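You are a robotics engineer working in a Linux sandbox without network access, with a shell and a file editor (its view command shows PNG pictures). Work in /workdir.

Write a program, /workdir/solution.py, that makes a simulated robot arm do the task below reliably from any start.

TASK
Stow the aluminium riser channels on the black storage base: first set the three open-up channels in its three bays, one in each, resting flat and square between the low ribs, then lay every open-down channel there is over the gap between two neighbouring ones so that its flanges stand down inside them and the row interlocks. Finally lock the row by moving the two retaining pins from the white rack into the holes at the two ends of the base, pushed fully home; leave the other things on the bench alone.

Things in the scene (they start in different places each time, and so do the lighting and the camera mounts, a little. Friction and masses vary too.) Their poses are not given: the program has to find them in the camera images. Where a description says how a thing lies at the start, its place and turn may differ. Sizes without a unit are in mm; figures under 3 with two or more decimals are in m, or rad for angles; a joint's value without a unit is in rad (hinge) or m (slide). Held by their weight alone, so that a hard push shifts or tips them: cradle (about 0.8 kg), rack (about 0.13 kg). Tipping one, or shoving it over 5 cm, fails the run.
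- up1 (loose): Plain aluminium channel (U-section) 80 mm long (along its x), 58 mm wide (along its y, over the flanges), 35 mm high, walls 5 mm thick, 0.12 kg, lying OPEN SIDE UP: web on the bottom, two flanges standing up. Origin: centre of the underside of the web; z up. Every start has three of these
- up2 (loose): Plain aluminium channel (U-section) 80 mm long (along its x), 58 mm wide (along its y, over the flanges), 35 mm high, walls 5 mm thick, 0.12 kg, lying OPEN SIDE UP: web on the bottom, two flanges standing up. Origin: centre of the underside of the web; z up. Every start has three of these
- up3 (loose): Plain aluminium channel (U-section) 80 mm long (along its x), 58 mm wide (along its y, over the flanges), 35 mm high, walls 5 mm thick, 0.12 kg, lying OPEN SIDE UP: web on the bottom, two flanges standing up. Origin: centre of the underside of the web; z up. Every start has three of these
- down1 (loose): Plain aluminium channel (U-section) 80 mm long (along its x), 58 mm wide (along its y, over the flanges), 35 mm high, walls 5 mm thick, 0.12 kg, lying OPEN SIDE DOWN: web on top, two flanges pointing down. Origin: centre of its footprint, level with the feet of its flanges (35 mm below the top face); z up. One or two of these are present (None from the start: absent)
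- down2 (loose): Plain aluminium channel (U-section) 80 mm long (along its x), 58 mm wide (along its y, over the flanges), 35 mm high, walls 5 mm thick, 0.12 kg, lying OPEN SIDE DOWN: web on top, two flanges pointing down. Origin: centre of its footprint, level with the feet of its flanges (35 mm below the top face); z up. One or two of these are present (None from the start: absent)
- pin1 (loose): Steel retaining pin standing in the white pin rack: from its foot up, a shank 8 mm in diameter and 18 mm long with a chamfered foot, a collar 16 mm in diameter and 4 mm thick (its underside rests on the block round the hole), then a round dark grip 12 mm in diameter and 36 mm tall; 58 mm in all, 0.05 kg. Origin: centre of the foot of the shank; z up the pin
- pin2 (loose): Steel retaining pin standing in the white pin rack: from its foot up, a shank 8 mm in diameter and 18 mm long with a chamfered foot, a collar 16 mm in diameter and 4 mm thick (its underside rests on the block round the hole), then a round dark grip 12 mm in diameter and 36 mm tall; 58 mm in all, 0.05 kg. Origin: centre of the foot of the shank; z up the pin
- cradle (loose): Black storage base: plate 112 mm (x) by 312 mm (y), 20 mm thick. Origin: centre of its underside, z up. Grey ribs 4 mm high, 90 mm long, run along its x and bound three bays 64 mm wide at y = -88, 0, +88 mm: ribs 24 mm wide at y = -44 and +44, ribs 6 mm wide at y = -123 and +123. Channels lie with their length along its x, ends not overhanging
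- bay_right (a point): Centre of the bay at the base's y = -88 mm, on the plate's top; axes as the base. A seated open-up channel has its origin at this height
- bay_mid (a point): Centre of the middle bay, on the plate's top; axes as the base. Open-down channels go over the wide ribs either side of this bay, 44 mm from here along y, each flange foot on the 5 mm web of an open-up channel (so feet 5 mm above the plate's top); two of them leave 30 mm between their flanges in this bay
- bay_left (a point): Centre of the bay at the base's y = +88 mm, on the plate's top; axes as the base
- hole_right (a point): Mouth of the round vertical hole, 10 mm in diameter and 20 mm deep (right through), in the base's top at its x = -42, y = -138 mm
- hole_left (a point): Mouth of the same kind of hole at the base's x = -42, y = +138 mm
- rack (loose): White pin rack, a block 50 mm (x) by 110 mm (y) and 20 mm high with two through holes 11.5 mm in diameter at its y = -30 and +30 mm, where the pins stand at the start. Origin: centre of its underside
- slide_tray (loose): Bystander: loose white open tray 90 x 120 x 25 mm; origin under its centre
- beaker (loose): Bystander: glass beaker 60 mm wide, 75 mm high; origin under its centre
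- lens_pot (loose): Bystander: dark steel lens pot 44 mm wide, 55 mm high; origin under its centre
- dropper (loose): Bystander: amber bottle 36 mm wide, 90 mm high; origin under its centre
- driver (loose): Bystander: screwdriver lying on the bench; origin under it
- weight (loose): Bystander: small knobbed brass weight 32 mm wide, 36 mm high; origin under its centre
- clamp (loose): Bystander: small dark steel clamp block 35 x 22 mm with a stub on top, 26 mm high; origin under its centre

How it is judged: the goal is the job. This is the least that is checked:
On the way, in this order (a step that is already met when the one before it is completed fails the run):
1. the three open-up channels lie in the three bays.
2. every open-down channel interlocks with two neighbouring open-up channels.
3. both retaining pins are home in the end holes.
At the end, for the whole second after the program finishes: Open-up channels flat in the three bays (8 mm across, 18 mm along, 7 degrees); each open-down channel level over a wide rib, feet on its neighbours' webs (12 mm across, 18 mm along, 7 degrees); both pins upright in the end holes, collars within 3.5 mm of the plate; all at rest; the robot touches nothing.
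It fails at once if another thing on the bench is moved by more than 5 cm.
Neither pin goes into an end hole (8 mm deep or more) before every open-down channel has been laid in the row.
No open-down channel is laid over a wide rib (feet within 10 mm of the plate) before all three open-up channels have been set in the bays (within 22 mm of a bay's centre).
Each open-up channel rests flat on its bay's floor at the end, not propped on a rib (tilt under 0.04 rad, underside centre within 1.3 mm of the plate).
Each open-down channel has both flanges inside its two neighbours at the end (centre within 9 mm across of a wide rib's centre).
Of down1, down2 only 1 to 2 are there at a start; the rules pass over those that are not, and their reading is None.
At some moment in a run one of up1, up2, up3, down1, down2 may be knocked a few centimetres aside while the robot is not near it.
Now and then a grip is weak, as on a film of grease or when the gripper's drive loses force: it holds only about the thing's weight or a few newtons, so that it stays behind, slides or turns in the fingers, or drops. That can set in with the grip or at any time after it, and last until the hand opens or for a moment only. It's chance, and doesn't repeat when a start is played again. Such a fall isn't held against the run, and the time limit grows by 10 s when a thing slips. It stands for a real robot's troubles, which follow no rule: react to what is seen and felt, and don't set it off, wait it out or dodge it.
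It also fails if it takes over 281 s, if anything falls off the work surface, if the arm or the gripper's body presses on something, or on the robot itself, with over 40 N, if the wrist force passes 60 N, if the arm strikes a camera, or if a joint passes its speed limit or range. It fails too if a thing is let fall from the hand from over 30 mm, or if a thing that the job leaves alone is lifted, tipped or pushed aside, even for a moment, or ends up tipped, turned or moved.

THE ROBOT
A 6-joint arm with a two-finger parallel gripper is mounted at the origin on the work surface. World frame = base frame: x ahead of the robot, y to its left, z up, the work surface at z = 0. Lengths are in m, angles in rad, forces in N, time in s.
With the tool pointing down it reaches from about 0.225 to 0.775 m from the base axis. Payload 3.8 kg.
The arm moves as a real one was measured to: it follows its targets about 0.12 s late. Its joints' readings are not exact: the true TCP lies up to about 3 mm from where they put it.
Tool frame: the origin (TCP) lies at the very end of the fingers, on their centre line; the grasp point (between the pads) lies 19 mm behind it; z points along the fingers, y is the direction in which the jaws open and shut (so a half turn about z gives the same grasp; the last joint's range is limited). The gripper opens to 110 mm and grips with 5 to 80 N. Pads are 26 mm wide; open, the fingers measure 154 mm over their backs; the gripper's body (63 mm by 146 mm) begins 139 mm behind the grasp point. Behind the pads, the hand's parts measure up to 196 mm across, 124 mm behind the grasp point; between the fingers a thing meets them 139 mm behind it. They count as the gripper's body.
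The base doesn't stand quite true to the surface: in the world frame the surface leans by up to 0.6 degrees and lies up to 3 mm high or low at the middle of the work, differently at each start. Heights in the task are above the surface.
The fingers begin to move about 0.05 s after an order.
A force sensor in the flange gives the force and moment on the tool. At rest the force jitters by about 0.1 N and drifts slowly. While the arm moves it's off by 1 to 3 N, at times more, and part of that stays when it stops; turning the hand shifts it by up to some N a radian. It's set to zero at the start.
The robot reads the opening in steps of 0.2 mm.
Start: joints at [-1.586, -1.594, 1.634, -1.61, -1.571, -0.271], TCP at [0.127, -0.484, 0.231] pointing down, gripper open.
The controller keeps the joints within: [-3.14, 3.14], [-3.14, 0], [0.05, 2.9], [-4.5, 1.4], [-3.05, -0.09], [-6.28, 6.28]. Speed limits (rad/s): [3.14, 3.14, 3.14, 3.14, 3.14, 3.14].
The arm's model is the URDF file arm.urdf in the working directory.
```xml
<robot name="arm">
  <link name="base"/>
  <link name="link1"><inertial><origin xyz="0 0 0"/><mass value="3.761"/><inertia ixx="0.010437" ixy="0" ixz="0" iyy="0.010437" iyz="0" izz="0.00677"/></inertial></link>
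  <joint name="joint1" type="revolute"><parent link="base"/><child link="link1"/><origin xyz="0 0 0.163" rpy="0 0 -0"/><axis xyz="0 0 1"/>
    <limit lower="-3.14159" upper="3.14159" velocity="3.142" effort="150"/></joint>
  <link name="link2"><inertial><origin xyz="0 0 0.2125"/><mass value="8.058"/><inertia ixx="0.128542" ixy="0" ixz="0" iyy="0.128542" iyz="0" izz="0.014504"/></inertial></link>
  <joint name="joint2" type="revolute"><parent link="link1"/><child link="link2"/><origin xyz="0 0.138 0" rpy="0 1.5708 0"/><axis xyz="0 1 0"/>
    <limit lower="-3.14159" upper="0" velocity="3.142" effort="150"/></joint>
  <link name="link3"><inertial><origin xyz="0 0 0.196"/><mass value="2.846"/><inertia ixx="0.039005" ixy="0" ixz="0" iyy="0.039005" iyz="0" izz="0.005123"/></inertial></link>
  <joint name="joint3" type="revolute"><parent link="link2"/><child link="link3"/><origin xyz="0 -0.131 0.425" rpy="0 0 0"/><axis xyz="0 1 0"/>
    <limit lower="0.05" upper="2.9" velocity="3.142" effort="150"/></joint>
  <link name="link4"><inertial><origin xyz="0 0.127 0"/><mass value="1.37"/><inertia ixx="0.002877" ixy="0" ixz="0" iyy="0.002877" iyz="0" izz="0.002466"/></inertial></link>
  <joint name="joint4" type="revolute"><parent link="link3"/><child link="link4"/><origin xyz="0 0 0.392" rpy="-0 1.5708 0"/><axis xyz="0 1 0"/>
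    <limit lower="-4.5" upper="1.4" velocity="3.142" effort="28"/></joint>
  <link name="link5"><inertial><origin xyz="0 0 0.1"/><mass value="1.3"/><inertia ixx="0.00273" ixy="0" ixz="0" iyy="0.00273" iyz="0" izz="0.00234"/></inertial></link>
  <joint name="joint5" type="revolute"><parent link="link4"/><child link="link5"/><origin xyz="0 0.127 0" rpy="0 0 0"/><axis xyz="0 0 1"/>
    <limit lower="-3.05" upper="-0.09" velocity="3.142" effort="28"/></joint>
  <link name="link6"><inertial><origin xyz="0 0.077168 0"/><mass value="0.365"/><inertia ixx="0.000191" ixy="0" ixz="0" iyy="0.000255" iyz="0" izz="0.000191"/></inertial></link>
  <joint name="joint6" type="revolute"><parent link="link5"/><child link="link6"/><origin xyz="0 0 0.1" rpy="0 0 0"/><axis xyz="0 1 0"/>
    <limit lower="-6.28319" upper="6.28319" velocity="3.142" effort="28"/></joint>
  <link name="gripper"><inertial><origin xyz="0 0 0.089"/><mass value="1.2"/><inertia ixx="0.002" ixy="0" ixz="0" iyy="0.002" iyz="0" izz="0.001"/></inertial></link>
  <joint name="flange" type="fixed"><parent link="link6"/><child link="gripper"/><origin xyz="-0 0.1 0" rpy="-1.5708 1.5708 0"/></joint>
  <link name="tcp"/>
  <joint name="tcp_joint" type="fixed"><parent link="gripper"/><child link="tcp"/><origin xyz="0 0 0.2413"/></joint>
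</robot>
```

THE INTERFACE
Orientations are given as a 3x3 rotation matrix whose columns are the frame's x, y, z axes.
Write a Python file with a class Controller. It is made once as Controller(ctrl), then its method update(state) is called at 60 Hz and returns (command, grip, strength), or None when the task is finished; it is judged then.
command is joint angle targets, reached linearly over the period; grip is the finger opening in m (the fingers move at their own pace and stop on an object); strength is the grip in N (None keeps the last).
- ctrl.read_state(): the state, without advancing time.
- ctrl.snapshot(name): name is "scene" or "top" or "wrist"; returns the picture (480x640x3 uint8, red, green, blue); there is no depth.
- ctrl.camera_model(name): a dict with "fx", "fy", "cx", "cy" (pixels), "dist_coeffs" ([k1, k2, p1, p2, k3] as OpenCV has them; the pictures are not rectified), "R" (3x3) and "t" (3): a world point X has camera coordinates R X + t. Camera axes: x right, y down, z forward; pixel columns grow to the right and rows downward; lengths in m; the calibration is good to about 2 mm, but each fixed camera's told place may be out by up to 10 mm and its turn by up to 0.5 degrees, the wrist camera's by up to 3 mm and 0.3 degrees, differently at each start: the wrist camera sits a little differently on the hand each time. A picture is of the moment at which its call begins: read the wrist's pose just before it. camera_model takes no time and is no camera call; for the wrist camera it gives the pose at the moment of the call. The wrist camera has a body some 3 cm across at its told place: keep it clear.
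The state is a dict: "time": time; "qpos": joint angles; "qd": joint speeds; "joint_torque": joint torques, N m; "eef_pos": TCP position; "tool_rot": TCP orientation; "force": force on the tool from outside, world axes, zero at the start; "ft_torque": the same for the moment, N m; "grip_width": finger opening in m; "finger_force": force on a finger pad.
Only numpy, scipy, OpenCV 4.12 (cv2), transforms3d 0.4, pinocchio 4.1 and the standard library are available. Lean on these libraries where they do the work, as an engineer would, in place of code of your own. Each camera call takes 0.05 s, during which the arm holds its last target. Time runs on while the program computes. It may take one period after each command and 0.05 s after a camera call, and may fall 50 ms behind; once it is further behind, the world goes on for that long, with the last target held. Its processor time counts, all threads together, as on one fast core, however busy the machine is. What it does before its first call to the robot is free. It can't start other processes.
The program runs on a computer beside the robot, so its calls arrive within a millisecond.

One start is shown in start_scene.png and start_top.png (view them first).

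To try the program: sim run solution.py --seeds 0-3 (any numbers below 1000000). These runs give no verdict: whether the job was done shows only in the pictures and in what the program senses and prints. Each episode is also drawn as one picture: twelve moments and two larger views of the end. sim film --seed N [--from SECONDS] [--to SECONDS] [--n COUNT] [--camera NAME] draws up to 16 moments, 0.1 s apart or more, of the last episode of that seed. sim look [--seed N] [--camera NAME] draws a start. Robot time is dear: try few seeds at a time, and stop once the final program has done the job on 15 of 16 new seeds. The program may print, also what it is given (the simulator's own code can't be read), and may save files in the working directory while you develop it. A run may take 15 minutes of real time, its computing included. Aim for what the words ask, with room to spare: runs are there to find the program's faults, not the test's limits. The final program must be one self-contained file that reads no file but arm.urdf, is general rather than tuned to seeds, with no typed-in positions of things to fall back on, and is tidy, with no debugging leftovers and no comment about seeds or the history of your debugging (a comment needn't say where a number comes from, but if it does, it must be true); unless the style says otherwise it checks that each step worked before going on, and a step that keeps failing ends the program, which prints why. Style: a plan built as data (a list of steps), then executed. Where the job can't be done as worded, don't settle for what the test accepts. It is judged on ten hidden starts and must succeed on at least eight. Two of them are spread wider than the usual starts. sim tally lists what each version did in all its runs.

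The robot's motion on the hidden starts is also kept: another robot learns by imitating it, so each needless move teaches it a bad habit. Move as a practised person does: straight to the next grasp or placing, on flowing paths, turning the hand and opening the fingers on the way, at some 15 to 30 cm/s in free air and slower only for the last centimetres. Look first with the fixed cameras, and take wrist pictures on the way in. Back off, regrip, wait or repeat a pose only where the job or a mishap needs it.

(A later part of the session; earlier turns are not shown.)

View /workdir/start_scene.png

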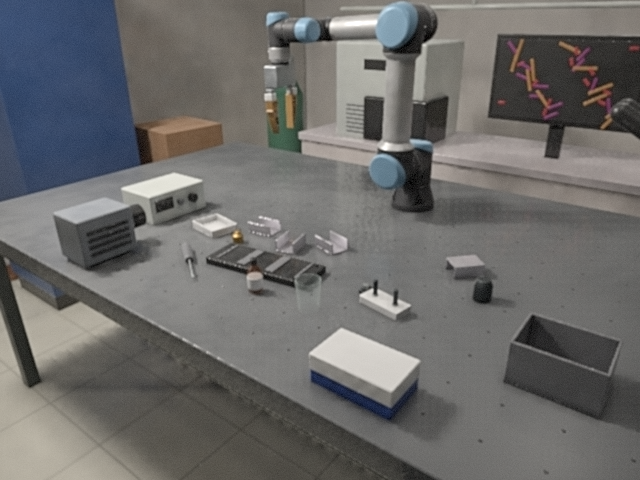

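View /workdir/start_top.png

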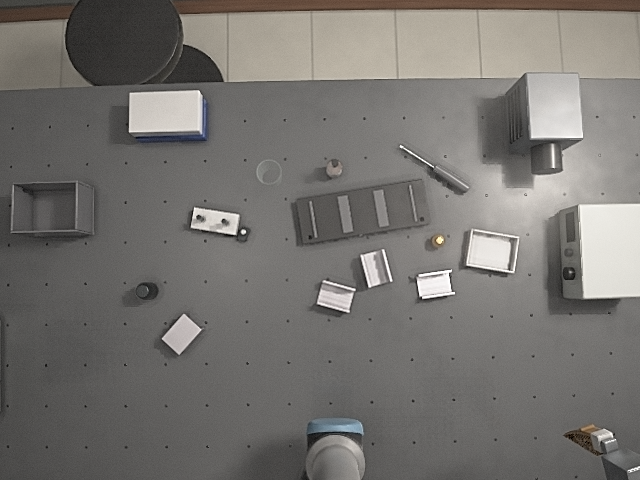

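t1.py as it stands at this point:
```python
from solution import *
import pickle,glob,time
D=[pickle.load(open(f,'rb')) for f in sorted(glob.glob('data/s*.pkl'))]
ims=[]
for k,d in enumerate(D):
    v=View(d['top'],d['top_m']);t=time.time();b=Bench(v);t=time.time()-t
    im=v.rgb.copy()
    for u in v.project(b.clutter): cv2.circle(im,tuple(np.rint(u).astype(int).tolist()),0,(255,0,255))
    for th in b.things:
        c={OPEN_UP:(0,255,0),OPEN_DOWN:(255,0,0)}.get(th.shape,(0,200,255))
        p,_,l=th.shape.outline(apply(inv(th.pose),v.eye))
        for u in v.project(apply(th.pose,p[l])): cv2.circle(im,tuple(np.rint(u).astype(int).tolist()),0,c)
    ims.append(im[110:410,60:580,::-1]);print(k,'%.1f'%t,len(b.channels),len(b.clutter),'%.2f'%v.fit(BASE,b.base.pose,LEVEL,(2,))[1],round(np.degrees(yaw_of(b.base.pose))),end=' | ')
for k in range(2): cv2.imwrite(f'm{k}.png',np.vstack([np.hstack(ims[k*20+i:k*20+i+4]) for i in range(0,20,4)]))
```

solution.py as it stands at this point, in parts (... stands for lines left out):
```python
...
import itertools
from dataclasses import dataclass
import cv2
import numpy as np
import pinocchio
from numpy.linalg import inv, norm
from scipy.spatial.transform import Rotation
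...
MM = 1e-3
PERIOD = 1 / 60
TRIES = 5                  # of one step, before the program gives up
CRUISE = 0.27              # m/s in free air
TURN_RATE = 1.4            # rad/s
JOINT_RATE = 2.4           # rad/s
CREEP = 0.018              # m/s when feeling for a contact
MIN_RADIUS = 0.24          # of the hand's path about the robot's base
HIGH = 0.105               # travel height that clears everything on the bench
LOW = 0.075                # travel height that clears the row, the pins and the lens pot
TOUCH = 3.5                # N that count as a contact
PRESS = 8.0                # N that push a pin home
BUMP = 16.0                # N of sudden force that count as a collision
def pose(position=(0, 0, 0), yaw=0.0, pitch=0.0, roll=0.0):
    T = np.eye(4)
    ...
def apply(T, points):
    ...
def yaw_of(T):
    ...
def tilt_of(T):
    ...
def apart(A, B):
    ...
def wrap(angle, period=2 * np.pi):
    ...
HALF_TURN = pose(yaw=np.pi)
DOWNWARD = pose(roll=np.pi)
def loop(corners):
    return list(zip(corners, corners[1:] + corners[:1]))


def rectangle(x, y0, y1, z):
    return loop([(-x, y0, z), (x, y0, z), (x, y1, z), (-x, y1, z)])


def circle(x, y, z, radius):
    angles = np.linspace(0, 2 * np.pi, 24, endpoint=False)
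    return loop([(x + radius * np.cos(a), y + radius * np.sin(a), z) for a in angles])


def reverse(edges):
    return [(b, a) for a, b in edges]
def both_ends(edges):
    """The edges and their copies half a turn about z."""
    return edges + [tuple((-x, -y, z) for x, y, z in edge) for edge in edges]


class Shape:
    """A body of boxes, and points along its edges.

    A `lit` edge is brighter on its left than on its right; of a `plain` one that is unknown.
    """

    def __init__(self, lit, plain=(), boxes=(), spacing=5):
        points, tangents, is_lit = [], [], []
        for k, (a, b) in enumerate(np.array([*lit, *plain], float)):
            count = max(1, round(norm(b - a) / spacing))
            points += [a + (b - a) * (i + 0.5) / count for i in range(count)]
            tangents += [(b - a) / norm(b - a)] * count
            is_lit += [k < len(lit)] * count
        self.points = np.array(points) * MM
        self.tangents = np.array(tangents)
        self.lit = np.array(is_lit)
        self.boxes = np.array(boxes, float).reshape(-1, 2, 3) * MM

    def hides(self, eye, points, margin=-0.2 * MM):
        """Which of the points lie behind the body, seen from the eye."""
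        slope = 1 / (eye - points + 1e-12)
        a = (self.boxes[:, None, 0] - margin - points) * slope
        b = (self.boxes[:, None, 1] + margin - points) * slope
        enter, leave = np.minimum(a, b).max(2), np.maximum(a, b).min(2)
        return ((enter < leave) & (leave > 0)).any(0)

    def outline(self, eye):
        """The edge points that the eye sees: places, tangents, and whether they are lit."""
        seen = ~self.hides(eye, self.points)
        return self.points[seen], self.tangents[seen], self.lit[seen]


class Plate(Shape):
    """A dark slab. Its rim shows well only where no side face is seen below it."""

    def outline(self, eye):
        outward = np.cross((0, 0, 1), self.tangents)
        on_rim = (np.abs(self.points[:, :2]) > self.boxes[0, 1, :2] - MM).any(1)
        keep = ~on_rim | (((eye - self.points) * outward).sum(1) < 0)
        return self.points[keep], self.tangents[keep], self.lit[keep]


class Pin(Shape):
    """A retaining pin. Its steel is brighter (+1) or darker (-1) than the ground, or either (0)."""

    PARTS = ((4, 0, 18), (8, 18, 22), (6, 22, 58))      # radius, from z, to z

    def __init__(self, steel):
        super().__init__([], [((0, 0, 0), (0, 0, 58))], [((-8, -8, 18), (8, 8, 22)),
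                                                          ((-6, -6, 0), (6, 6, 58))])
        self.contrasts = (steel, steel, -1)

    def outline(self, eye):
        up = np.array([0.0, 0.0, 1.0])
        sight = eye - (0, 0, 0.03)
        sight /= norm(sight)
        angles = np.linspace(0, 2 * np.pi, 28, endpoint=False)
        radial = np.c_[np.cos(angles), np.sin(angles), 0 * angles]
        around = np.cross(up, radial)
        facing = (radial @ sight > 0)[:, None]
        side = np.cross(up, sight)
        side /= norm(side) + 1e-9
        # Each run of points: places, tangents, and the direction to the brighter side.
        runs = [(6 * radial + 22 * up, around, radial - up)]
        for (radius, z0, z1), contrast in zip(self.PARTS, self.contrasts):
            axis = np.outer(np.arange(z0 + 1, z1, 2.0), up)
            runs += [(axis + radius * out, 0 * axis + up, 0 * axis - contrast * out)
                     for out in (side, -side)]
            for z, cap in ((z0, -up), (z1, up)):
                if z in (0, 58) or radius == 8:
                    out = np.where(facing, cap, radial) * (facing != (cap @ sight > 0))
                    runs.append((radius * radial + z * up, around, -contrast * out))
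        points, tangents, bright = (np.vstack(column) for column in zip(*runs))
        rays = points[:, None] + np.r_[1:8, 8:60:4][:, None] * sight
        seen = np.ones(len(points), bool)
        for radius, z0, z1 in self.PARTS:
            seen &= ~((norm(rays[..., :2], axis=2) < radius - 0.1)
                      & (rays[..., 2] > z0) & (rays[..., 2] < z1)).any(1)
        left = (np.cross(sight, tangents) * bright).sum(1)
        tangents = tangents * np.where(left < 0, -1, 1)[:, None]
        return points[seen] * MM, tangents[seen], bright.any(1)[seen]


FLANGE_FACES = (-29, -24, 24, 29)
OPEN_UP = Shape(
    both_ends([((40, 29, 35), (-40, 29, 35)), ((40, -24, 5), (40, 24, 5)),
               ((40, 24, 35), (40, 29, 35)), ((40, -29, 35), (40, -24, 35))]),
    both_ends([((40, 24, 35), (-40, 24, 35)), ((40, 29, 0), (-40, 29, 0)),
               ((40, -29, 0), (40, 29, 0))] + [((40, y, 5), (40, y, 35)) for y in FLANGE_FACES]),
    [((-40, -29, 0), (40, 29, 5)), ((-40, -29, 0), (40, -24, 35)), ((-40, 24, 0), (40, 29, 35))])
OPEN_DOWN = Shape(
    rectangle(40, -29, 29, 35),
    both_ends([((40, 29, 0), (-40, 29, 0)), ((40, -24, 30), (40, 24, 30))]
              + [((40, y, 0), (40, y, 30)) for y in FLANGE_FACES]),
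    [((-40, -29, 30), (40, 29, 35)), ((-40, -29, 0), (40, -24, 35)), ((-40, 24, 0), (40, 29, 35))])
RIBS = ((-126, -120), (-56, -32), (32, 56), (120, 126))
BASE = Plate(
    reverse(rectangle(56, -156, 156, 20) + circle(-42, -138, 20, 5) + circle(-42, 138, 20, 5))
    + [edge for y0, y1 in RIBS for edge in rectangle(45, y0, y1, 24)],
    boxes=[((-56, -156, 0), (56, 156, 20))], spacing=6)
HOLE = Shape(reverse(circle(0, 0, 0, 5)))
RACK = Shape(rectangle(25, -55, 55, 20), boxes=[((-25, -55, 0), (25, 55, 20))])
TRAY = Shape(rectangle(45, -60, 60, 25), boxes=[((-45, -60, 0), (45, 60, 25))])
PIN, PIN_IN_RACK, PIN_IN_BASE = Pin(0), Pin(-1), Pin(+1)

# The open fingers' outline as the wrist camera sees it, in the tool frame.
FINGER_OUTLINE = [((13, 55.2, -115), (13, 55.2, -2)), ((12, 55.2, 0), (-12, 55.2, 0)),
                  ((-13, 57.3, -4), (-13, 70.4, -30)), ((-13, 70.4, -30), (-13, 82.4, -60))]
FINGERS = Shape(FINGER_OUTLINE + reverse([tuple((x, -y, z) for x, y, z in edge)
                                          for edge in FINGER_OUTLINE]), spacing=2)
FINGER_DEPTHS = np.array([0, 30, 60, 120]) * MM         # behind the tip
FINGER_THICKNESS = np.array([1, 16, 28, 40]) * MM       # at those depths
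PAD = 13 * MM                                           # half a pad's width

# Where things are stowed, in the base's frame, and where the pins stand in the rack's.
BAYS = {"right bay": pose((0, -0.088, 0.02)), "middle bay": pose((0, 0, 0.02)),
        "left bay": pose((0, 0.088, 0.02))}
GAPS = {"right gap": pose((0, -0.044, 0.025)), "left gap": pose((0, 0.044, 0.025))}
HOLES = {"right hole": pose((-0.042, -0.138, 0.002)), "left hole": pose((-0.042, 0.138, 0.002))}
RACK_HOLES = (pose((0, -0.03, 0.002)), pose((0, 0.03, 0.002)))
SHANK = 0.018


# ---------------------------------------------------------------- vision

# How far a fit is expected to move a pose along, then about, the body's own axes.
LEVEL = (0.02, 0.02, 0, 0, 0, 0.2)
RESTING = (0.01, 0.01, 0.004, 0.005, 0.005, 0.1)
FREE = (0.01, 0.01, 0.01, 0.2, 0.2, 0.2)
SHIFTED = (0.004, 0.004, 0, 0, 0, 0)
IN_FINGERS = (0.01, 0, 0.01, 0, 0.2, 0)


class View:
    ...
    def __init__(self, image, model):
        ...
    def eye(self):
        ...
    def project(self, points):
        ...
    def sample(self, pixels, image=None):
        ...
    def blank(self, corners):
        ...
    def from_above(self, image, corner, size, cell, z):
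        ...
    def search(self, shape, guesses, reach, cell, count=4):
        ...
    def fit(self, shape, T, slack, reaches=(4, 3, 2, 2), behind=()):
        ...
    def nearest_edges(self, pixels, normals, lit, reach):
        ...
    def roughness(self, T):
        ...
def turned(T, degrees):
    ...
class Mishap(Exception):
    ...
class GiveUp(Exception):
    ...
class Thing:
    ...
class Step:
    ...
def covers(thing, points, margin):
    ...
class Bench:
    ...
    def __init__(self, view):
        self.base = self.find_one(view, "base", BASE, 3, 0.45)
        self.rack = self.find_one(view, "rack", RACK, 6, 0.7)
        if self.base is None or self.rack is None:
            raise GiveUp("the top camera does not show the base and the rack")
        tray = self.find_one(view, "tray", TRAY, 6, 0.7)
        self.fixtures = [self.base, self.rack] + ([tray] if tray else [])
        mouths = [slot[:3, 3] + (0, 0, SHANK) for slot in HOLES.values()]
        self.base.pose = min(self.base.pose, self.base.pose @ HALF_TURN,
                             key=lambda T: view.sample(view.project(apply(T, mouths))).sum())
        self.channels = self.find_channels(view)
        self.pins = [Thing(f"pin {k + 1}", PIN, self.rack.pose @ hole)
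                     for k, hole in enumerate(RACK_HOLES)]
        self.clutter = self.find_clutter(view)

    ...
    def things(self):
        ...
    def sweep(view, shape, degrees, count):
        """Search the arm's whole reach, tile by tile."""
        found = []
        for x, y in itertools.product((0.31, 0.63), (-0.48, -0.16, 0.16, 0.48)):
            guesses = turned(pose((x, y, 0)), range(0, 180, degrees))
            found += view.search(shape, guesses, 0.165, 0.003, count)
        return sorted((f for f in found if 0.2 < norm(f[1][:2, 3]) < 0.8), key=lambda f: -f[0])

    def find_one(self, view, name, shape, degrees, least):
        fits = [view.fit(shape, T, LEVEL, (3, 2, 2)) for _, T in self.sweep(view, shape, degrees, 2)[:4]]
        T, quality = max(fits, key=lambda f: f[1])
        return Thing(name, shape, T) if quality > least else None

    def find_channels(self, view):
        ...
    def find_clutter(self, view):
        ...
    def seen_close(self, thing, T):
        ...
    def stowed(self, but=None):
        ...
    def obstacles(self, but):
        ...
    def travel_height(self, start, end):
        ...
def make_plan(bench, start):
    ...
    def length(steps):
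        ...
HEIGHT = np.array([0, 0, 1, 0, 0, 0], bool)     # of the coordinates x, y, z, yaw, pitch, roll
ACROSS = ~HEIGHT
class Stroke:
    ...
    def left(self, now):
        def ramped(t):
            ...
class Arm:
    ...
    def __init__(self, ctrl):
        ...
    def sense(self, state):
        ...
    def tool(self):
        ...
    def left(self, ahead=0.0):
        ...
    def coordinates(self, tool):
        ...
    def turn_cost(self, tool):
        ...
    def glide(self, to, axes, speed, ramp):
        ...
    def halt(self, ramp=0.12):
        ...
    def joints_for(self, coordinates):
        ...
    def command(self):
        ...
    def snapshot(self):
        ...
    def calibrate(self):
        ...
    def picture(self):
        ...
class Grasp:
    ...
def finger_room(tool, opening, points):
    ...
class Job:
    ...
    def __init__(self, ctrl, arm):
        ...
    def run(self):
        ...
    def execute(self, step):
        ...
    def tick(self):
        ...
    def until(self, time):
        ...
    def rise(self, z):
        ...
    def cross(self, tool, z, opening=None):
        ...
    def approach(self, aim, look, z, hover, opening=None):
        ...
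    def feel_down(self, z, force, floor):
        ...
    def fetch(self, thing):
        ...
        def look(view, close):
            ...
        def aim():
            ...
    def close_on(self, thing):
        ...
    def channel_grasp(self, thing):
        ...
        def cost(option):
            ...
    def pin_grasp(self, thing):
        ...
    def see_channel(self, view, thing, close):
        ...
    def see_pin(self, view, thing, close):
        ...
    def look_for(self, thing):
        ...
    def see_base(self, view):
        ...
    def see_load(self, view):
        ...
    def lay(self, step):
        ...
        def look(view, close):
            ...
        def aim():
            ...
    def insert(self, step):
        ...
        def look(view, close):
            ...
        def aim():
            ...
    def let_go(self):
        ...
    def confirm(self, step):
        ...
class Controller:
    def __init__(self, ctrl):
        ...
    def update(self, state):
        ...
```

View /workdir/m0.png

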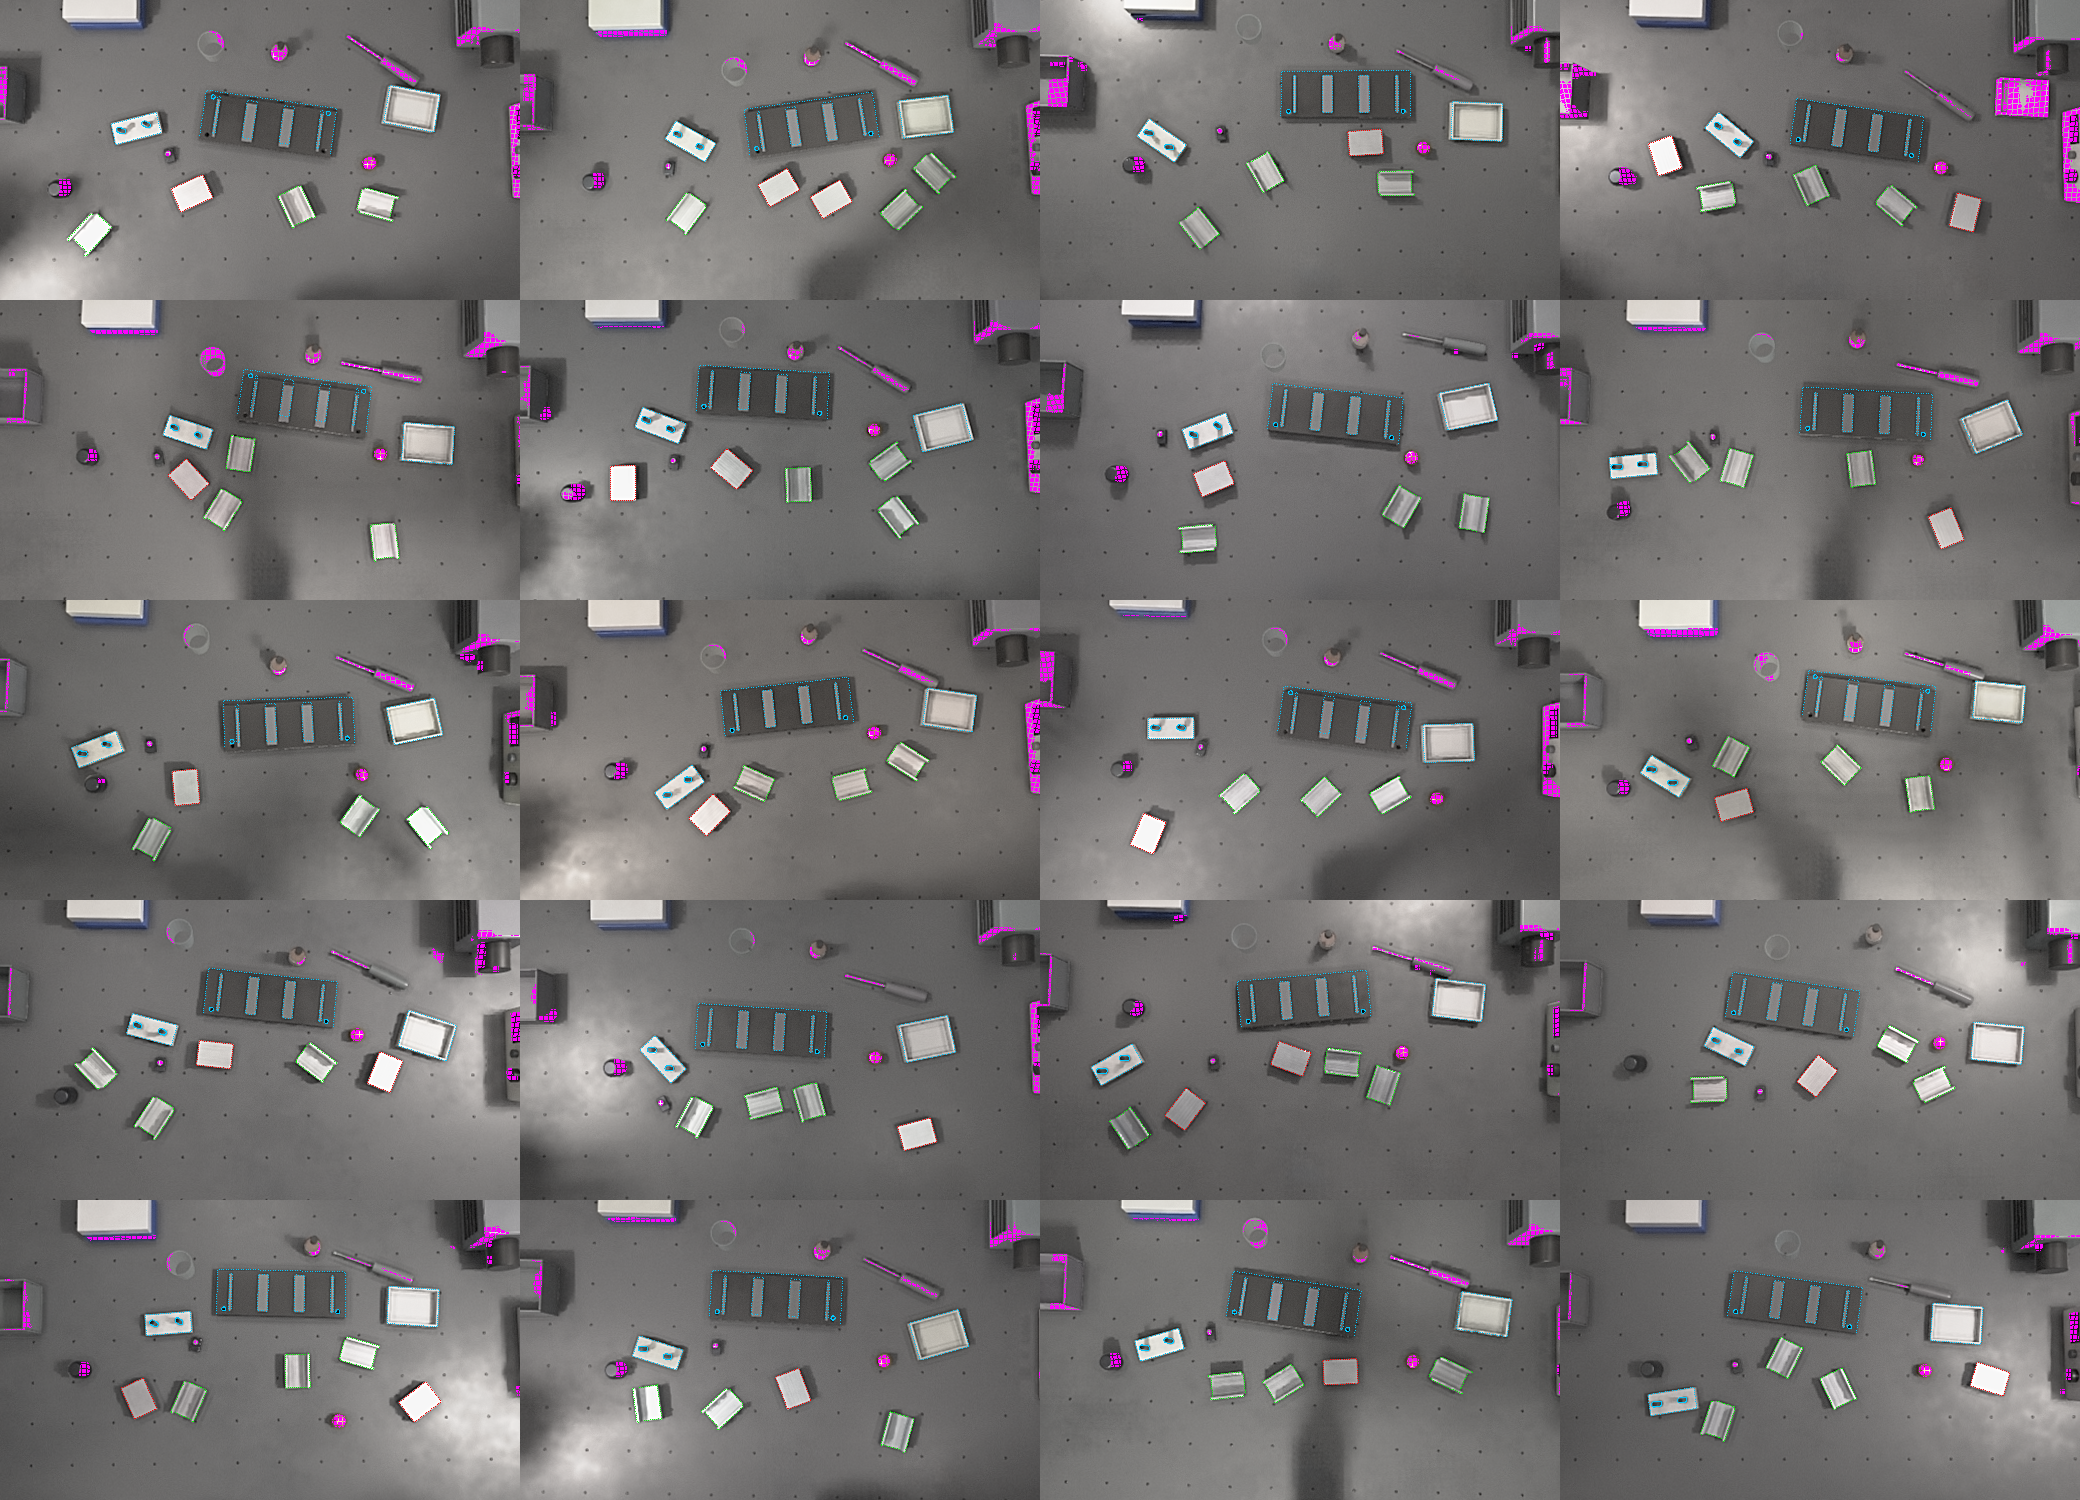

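```bash
cd /workdir; python3 - <<'E'
s=open('solution.py').read()
s=s.replace("boxes=(), spacing=5):","boxes=(), spacing=5, most=16):").replace("count = max(1, round(norm(b - a) / spacing))","count = int(np.clip(round(norm(b - a) / spacing), 1, most))")
s=s.replace("(56, 156, 20))], spacing=6)","(56, 156, 20))], spacing=1.7, most=14)")
s=s.replace("for edge in FINGER_OUTLINE]), spacing=2)","for edge in FINGER_OUTLINE]), spacing=2, most=60)")
s=s.replace('''"""A dark slab. Its rim shows well only where no side face is seen below it."""''','''"""A dark slab. Where a side face is seen, its outline runs along the foot of that face."""''')
s=s.replace('''        keep = ~on_rim | (((eye - self.points) * outward).sum(1) < 0)
        return self.points[keep], self.tangents[keep], self.lit[keep]''','''        points = self.points.copy()
        points[on_rim & (((eye - points) * outward).sum(1) > 0), 2] = 0
        return points, self.tangents, self.lit''')
s=s.replace('''def circle(x, y, z, radius):
    angles = np.linspace(0, 2 * np.pi, 24, endpoint=False)''','''def circle(x, y, z, radius, sides):
    angles = np.linspace(0, 2 * np.pi, sides, endpoint=False)''').replace("20, 5)","20, 5, 14)").replace("circle(0, 0, 0, 5)","circle(0, 0, 0, 5, 32)")
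s=s.replace("0.2 < norm(f[1][:2, 3]) < 0.8)","0.2 < norm(f[1][:2, 3]) < 0.86)")
open('solution.py','w').write(s)
E
grep -n "20, 5, 14" solution.py; python3 t1.py
```

```text
192:    reverse(rectangle(56, -156, 156, 20) + circle(-42, -138, 20, 5, 14) + circle(-42, 138, 20, 5, 14))
Traceback (most recent call last):
  File "/workdir/t1.py", line 6, in <module>
    v=View(d['top'],d['top_m']);t=time.time();b=Bench(v);t=time.time()-t
                                                ~~~~~^^^
  File "/workdir/solution.py", line 412, in __init__
    raise GiveUp("the top camera does not show the base and the rack")
solution.GiveUp: the top camera does not show the base and the rack
```

```bash
cd /workdir; cat > t5.py <<'E'
from solution import *
import pickle,glob,time
np.set_printoptions(precision=3,suppress=True)
D=[pickle.load(open(f,'rb')) for f in sorted(glob.glob('data/s*.pkl'))]
ims=[]
for k,d in enumerate(D[:12]):
    v=View(d['top'],d['top_m'])
    c=Bench.sweep(v,BASE,3,2)[:3]
    F=[v.fit(BASE,T@H,(.02,.02,.01,0,0,.2),(3,2,2)) for _,T in c[:1] for H in (np.eye(4),HALF_TURN)]
    print(k,[(round(float(q),2),round(np.degrees(yaw_of(T)))) for q,T in c],[(round(q,2),T[:3,3]) for T,q in F])
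    T=max(F,key=lambda f:f[1])[0]
    im=cv2.resize(v.rgb,None,fx=4,fy=4,interpolation=cv2.INTER_CUBIC);im=np.clip(im*1.5,0,255).astype(np.uint8)
    for u in v.project(apply(T,BASE.outline(apply(inv(T),v.eye))[0])): cv2.circle(im,tuple(np.rint(u*4+1.5).astype(int).tolist()),1,(0,255,0))
    ims.append(cv2.getRectSubPix(im,(640,320),tuple((v.project(T[:3,3])*4).tolist()))[:,:,::-1])
cv2.imwrite('m0.png',np.vstack([np.hstack(ims[i:i+3]) for i in range(0,12,3)]))
E
python3 t5.py
```

View /workdir/m0.png

```text
0 [(0.55, 171), (0.54, 171), (0.31, 168)] [(np.float64(0.73), array([0.619, 0.   , 0.005])), (np.float64(0.8), array([0.619, 0.   , 0.005]))]
1 [(0.55, 9), (0.34, 9), (0.32, 6)] [(np.float64(0.78), array([ 0.611, -0.039, -0.006])), (np.float64(0.71), array([ 0.611, -0.039, -0.006]))]
2 [(0.6, 0), (0.33, 3), (0.33, 3)] [(np.float64(0.8), array([ 0.675, -0.065,  0.004])), (np.float64(0.72), array([ 0.675, -0.065,  0.004]))]
3 [(0.55, 174), (0.32, 174), (0.32, 174)] [(np.float64(0.74), array([ 0.612, -0.069,  0.003])), (np.float64(0.8), array([ 0.612, -0.069,  0.003]))]
4 [(0.5, 174), (0.32, 174), (0.27, 171)] [(np.float64(0.71), array([ 0.665, -0.066, -0.006])), (np.float64(0.79), array([ 0.665, -0.066, -0.006]))]
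5 [(0.57, 177), (0.33, 177), (0.33, 174)] [(np.float64(0.74), array([ 0.683,  0.061, -0.006])), (np.float64(0.8), array([ 0.683,  0.061, -0.006]))]
6 [(0.55, 174), (0.3, 174), (0.29, 177)] [(np.float64(0.71), array([ 0.642, -0.04 , -0.001])), (np.float64(0.78), array([ 0.642, -0.04 , -0.001]))]
7 [(0.54, 177), (0.31, 0), (0.28, 177)] [(np.float64(0.69), array([ 0.647, -0.095,  0.003])), (np.float64(0.76), array([ 0.646, -0.095,  0.003]))]
8 [(0.56, 6), (0.33, 6), (0.3, 0)] [(np.float64(0.77), array([ 0.616, -0.06 ,  0.002])), (np.float64(0.7), array([ 0.616, -0.06 ,  0.002]))]
9 [(0.59, 3), (0.44, 3), (0.34, 3)] [(np.float64(0.83), array([ 0.673,  0.008, -0.001])), (np.float64(0.77), array([ 0.673,  0.008, -0.001]))]
10 [(0.53, 174), (0.31, 177), (0.29, 3)] [(np.float64(0.72), array([ 0.603, -0.09 , -0.004])), (np.float64(0.79), array([ 0.603, -0.09 , -0.004]))]
11 [(0.51, 171), (0.3, 171), (0.3, 174)] [(np.float64(0.7), array([ 0.657, -0.078, -0.003])), (np.float64(0.78), array([ 0.657, -0.078, -0.003]))]
```

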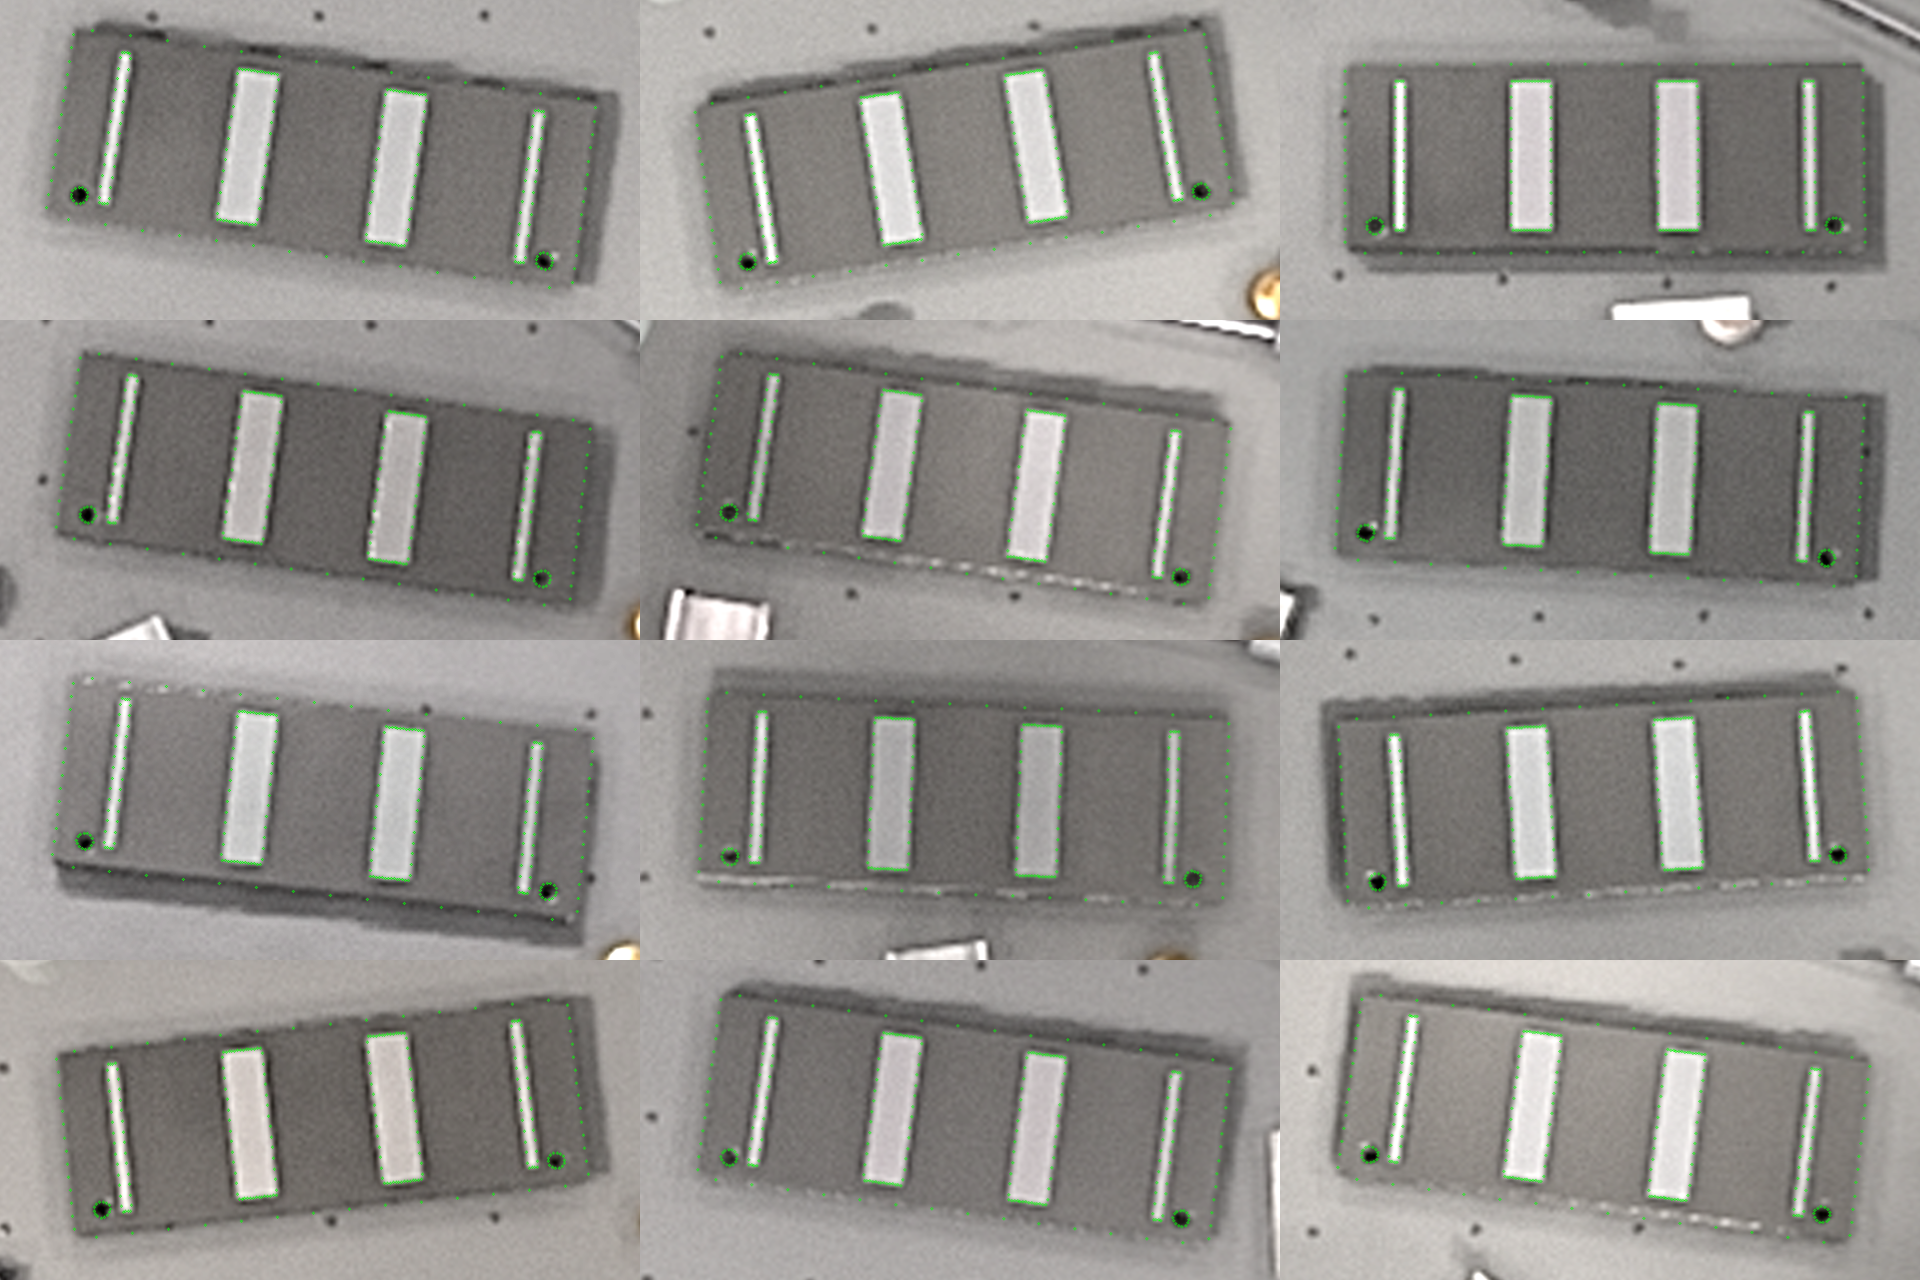

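```bash
cd /workdir; python3 - <<'E'
s=open('solution.py').read()
s=s.replace('''        fits = [view.fit(shape, T, LEVEL, (3, 2, 2)) for _, T in self.sweep(view, shape, degrees, 2)[:4]]
        T, quality = max(fits, key=lambda f: f[1])
''','''        fits = [view.fit(shape, end, SCALED, (3, 2, 2))
                for _, T in self.sweep(view, shape, degrees, 2)[:4] for end in (T, T @ HALF_TURN)]
        T, quality = max(fits, key=lambda f: f[1])
        T[:3, 3] += (T[:3, 3] - view.eye) * T[2, 3] / (view.eye[2] - T[2, 3])      # back onto the bench
''')
s=s.replace('''        mouths = [slot[:3, 3] + (0, 0, SHANK) for slot in HOLES.values()]
        self.base.pose = min(self.base.pose, self.base.pose @ HALF_TURN,
                             key=lambda T: view.sample(view.project(apply(T, mouths))).sum())
''','')
s=s.replace("RESTING = (","SCALED = (0.02, 0.02, 0.01, 0, 0, 0.2)\nRESTING = (")
open('solution.py','w').write(s)
E
python3 t1.py
cat > go.sh <<'E'
#!/bin/bash
# usage: go.sh seeds [extra tail]
cat solution.py devtail.py $2 > dev.py; sim run dev.py --seeds $1
E
chmod +x go.sh; time ./go.sh 0-3
```

```text
0 3.2 4 2455 0.78 -9 | 1 3.2 5 2597 0.76 8 | 2 3.4 4 2607 0.77 1 | 3 3.1 5 2834 0.80 -7 | 4 3.2 4 2113 0.76 -8 | 5 3.1 5 2437 0.77 -4 | 6 3.2 4 2503 0.78 -5 | 7 3.1 4 1709 0.75 -2 | 8 3.1 4 1446 0.76 5 | 9 3.1 4 2305 0.83 5 | 10 2.8 4 2255 0.78 -6 | 11 2.1 4 2109 0.77 -8 | 12 2.1 5 1655 0.82 -6 | 13 2.8 4 2014 0.79 -4 | 14 2.6 5 1916 0.77 7 | 15 2.0 4 1484 0.79 -8 | 16 2.0 5 1776 0.84 -3 | 17 2.0 4 2246 0.77 -2 | 18 2.2 4 2111 0.75 -7 | 19 1.9 4 1428 0.82 -7 | 20 1.8 5 1027 0.71 0 | 21 1.8 4 2254 0.77 -7 | 22 2.0 4 2501 0.79 2 | 23 1.8 5 1797 0.77 -7 | 24 2.5 4 2848 0.77 0 | 25 3.0 4 1597 0.70 -2 | 26 3.1 4 1924 0.74 3 | 27 3.2 4 2068 0.79 -3 | 28 3.2 4 2078 0.76 -8 | 29 3.1 4 2720 0.76 -4 | 30 2.5 4 1530 0.78 2 | 31 1.9 5 1574 0.75 -1 | 32 1.8 4 2719 0.83 -3 | 33 1.8 4 2431 0.78 -4 | 34 1.8 4 1630 0.77 3 | 35 1.8 5 1762 0.73 8 | 36 1.8 5 1787 0.78 -2 | 37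 1.8 5 2151 0.81 4 | 38 1.8 5 1606 0.77 2 | 39 1.8 5 1747 0.79 -3 | seed 0: ran (36.03 s, 0.82 s of it while the program computed)
  peaks (forces smoothed over 0.04 s; joint_speed as a share of its limit): {'wrist_N': 9.57, 'joint_speed': 0.58}
  printed:
    27.5 s, pin 2: it is not where it was.
    29.1 s, pin 2: it is not where it was.
    30.7 s, pin 2: it is not where it was.
    32.3 s, pin 2: it is not where it was.
    33.9 s, pin 2: it is not where it was.
    Stopped: pin 2 is not in the left hole after 5 tries.
       [r1799224108.22.pkl]
seed 1: ran (42.84 s, 1.07 s of it while the program computed)
  peaks (forces smoothed over 0.04 s; joint_speed as a share of its limit): {'wrist_N': 9.56, 'joint_speed': 0.45}
  printed:
    34.4 s, pin 2: it is not where it was.
    36.0 s, pin 2: it is not where it was.
    37.6 s, pin 2: it is not where it was.
    39.2 s, pin 2: it is not where it was.
    40.8 s, pin 2: it is not where it was.
    Stopped: pin 2 is not in the left hole after 5 tries.
       [r1799224119.58.pkl]
seed 2: ran (54.24 s, 1.57 s of it while the program computed)
  peaks (forces smoothed over 0.04 s; joint_speed as a share of its limit): {'wrist_N': 9.71, 'joint_speed': 0.52}
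  printed:
    36.0 s, pin 1: it is not where it was.
    37.6 s, pin 1: it is not where it was.
    45.8 s, pin 2: it is not where it was.
    47.4 s, pin 2: it is not where it was.
    49.0 s, pin 2: it is not where it was.
    50.6 s, pin 2: it is not where it was.
    52.2 s, pin 2: it is not where it was.
    Stopped: pin 2 is not in the right hole after 5 tries.
       [r1799224177.71.pkl]
seed 3: ran (39.3 s, 1.05 s of it while the program computed)
  peaks (forces smoothed over 0.04 s; joint_speed as a share of its limit): {'wrist_N': 9.18, 'joint_speed': 0.43}
  printed:
    30.8 s, pin 2: it is not where it was.
    32.4 s, pin 2: it is not where it was.
    34.0 s, pin 2: it is not where it was.
    35.6 s, pin 2: it is not where it was.
    37.2 s, pin 2: it is not where it was.
    Stopped: pin 2 is not in the left hole after 5 tries.
       [r1799224112.25.pkl]
seed 0 drawn, picture: /workdir/pics/film_47_0.png
seed 1 drawn, picture: /workdir/pics/film_47_1.png
seed 2 drawn, picture: /workdir/pics/film_47_2.png
seed 3 drawn, picture: /workdir/pics/film_47_3.png
4 run

real	2m56.501s
user	0m0.055s
sys	0m0.019s
```

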